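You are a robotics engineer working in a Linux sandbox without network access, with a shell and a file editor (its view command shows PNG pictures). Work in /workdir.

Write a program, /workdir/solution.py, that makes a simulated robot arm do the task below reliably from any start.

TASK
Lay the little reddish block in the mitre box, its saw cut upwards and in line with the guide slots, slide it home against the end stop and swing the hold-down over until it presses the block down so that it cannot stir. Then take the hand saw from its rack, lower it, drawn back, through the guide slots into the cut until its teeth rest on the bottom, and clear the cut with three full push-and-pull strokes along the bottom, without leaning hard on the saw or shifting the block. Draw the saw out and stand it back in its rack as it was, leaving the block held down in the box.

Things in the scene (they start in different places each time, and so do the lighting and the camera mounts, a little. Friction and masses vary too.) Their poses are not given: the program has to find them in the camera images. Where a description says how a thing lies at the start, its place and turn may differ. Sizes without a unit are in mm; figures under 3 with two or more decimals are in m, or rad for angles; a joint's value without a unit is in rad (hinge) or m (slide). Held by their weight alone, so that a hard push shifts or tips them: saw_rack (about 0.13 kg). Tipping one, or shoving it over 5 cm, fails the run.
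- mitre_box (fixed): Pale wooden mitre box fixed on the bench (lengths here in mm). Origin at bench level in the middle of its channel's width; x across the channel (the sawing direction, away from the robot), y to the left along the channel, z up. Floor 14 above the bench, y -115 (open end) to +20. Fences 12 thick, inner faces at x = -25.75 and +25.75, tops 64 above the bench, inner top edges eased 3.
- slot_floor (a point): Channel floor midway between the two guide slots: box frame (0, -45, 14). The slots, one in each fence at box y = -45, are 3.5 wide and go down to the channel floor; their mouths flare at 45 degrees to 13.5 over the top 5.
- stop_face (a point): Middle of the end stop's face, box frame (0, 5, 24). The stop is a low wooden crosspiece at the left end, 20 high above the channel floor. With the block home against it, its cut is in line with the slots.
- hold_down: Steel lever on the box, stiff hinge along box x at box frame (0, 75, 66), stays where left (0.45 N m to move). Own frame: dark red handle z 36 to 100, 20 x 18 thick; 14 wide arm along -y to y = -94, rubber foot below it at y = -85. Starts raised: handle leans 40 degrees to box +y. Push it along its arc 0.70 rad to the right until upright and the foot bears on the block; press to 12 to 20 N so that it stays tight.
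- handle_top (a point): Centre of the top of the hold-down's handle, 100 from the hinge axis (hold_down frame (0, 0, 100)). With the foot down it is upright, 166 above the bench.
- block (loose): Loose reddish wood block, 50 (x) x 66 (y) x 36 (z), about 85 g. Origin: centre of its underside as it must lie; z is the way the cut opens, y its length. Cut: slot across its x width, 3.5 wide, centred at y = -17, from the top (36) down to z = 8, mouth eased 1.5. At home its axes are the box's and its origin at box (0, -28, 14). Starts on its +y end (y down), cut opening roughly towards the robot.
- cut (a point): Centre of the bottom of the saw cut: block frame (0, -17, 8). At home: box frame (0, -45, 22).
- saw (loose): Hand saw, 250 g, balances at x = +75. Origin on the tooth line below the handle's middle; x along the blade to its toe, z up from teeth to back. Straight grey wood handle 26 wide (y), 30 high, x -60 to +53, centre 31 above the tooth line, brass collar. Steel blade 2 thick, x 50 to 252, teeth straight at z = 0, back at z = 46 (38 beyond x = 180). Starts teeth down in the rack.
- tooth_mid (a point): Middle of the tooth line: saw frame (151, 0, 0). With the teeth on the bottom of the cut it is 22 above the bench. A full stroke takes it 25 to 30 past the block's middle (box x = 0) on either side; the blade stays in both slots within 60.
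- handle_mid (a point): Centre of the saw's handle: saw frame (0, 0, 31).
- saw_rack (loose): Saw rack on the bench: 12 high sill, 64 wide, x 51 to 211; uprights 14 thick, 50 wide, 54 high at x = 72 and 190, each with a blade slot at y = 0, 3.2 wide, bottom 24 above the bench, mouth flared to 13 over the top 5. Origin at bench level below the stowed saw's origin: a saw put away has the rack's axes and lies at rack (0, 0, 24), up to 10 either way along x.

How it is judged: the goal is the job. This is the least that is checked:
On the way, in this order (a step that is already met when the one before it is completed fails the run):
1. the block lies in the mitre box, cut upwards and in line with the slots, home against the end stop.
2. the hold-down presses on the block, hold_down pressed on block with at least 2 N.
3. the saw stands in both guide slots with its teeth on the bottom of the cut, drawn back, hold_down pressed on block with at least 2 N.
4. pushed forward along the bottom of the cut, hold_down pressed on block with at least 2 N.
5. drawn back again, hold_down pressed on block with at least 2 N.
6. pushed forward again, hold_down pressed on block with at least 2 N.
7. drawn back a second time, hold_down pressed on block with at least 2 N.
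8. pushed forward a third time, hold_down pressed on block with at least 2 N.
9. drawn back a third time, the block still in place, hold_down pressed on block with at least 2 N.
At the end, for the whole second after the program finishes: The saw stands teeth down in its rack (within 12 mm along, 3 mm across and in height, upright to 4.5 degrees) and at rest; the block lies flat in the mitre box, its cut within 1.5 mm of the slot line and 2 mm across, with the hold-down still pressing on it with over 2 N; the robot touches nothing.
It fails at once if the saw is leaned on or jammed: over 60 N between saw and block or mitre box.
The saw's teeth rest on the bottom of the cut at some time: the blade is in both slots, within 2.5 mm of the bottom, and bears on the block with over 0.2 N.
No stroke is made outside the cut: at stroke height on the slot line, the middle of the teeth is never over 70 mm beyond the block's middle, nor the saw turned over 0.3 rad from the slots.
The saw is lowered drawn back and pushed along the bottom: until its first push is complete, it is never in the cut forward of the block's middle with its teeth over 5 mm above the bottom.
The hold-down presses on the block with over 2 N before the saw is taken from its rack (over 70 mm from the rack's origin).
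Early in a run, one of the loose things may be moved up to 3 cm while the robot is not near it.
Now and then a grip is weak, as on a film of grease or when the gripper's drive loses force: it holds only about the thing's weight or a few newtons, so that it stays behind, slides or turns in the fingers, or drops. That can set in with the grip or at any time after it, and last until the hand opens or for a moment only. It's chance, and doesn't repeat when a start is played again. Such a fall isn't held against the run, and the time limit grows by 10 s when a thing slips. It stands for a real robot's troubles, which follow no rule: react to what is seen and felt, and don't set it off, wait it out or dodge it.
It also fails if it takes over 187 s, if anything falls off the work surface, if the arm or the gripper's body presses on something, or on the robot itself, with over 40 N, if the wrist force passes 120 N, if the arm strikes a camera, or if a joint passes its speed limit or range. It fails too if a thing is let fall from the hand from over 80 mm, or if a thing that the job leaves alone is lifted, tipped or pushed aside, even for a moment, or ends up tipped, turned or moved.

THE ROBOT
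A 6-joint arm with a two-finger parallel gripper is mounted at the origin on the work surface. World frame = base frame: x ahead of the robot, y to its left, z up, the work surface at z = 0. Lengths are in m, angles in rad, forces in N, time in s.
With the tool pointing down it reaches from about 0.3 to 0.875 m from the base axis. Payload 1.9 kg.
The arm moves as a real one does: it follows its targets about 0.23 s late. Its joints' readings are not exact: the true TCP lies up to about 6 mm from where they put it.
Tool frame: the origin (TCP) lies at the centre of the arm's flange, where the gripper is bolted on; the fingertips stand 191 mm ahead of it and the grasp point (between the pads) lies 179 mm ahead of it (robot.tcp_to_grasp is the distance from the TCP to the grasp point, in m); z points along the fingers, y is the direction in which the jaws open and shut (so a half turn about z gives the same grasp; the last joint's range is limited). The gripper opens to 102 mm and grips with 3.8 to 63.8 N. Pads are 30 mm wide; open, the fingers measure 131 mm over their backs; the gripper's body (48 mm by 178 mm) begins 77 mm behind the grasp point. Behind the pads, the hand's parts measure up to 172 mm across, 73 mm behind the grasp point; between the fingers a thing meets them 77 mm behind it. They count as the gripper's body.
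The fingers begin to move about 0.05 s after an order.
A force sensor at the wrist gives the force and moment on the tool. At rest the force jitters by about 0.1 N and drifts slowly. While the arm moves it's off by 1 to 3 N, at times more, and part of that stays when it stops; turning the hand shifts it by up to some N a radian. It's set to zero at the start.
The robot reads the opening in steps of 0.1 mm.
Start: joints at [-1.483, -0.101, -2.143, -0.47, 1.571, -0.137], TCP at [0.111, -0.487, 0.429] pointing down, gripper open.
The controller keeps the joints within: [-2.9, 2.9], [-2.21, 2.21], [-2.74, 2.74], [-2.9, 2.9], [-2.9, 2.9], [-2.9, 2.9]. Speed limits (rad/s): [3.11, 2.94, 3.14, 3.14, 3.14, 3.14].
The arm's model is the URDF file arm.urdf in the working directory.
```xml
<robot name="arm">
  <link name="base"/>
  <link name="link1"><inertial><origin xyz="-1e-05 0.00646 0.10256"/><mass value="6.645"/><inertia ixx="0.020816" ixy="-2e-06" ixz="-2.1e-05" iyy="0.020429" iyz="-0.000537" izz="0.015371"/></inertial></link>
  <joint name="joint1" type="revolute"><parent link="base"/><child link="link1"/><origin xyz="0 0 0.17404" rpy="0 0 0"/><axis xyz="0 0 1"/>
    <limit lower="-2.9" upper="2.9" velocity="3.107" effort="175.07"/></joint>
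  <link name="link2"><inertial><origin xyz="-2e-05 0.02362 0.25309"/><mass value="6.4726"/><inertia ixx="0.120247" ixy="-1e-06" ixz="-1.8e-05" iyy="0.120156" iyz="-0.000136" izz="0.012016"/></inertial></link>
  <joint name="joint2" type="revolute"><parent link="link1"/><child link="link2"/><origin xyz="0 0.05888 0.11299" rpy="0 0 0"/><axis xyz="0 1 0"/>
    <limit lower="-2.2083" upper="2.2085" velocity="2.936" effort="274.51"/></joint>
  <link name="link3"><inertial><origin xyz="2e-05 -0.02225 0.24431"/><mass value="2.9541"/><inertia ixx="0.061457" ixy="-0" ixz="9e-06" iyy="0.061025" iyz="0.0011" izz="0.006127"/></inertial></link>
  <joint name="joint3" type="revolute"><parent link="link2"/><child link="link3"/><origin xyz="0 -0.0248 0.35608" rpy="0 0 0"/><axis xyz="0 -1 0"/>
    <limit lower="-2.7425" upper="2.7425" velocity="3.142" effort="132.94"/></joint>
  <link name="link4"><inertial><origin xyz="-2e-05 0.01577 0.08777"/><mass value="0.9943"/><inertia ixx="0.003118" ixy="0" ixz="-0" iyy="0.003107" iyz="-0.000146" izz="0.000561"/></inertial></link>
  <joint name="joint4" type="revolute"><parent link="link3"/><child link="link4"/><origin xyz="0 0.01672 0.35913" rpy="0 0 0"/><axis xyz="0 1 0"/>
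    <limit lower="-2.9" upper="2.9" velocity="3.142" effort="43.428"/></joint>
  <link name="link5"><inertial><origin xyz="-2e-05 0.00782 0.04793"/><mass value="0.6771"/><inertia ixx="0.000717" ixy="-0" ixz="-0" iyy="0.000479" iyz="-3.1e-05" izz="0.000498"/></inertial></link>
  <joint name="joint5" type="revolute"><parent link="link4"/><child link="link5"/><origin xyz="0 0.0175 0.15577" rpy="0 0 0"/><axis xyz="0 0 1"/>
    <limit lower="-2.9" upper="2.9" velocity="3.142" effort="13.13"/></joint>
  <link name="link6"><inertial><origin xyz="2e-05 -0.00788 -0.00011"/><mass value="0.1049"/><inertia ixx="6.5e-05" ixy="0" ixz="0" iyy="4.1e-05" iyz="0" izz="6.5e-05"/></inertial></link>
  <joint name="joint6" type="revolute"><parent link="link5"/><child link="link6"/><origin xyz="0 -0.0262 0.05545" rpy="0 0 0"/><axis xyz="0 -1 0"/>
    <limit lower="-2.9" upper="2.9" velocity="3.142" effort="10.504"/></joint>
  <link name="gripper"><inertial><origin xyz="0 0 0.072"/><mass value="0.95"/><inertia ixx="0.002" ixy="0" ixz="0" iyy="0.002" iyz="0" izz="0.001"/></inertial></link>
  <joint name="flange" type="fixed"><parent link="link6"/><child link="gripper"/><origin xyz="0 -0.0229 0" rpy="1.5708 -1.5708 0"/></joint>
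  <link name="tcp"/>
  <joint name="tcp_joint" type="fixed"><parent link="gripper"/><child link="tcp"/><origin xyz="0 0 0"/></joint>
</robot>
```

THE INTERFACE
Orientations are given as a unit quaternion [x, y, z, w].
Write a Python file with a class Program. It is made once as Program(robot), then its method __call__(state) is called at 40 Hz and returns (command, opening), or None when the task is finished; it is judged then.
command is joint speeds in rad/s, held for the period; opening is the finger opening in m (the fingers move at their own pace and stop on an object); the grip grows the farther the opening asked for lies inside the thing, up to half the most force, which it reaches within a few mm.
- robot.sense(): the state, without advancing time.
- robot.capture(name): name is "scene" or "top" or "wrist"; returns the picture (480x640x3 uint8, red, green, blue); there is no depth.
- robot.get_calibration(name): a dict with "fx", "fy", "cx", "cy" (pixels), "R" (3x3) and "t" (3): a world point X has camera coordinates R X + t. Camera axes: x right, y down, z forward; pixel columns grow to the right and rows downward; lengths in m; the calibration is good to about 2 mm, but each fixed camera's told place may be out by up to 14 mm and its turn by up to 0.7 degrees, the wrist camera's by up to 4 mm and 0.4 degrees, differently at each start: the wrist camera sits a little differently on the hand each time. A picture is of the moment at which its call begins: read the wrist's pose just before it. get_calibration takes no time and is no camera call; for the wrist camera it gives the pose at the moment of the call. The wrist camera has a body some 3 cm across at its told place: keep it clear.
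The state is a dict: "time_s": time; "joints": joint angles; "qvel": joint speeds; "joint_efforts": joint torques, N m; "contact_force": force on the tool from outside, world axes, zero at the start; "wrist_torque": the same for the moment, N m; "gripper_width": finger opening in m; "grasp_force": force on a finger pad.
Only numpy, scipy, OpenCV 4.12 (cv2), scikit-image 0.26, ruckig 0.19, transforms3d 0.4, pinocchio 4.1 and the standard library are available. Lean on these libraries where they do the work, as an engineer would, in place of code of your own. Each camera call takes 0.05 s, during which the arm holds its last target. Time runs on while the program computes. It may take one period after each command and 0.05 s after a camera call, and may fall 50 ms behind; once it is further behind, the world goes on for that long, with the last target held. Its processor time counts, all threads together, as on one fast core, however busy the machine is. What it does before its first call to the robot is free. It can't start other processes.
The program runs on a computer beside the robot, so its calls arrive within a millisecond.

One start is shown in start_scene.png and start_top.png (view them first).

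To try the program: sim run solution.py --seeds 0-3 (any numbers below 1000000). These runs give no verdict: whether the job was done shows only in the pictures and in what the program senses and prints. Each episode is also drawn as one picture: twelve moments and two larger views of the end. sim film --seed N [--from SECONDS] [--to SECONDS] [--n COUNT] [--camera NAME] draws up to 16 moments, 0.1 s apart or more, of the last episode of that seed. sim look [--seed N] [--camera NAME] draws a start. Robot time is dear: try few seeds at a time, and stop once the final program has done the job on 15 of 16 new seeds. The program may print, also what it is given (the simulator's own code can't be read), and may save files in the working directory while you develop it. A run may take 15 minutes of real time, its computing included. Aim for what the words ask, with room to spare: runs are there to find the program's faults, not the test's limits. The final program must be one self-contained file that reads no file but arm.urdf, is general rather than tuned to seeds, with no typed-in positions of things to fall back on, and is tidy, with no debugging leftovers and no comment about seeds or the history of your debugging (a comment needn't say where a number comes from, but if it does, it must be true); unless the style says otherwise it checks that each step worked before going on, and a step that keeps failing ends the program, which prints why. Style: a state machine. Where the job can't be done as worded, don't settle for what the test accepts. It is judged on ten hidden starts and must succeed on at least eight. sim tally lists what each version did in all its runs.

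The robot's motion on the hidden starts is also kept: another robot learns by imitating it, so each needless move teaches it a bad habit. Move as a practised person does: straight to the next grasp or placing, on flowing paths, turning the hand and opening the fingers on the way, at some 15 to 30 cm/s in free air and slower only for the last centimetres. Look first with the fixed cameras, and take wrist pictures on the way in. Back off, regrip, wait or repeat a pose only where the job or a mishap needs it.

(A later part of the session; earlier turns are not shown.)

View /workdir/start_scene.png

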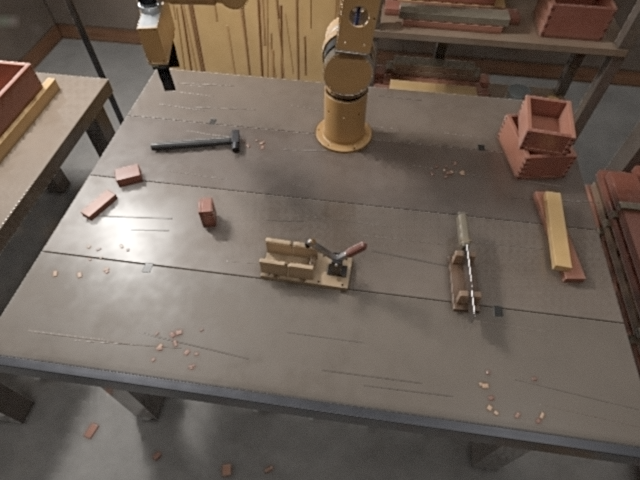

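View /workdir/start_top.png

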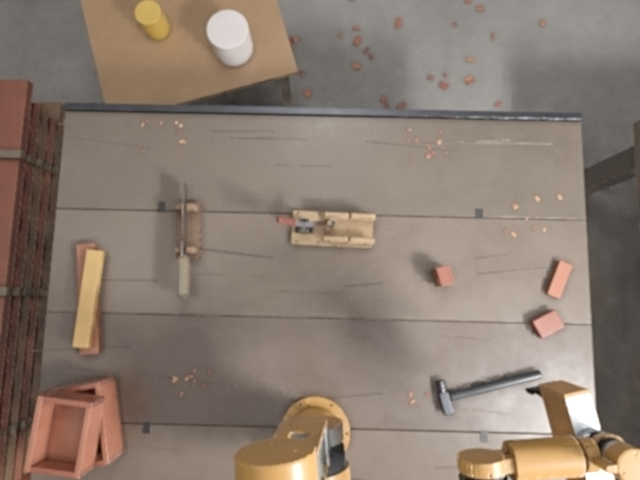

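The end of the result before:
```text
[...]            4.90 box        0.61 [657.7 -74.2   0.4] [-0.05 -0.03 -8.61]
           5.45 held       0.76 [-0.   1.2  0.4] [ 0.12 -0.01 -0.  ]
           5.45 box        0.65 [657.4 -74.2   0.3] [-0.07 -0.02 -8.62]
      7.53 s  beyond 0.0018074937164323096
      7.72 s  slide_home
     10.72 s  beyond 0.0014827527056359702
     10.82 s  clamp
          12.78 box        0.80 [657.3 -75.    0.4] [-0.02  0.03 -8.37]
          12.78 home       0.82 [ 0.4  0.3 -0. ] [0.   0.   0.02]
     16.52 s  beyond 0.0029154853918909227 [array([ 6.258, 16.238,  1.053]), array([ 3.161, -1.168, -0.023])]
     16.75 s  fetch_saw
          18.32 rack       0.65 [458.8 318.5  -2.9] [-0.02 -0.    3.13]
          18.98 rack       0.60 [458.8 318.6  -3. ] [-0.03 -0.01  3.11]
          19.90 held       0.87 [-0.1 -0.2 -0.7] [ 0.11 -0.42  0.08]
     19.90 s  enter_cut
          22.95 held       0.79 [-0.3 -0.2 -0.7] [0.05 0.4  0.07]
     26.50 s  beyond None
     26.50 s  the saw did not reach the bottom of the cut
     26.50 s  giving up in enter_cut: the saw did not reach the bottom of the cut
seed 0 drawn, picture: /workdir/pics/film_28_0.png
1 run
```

View /workdir/pics/film_28_0.png

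View /workdir/pics/m.png

View /workdir/pics/m2.png

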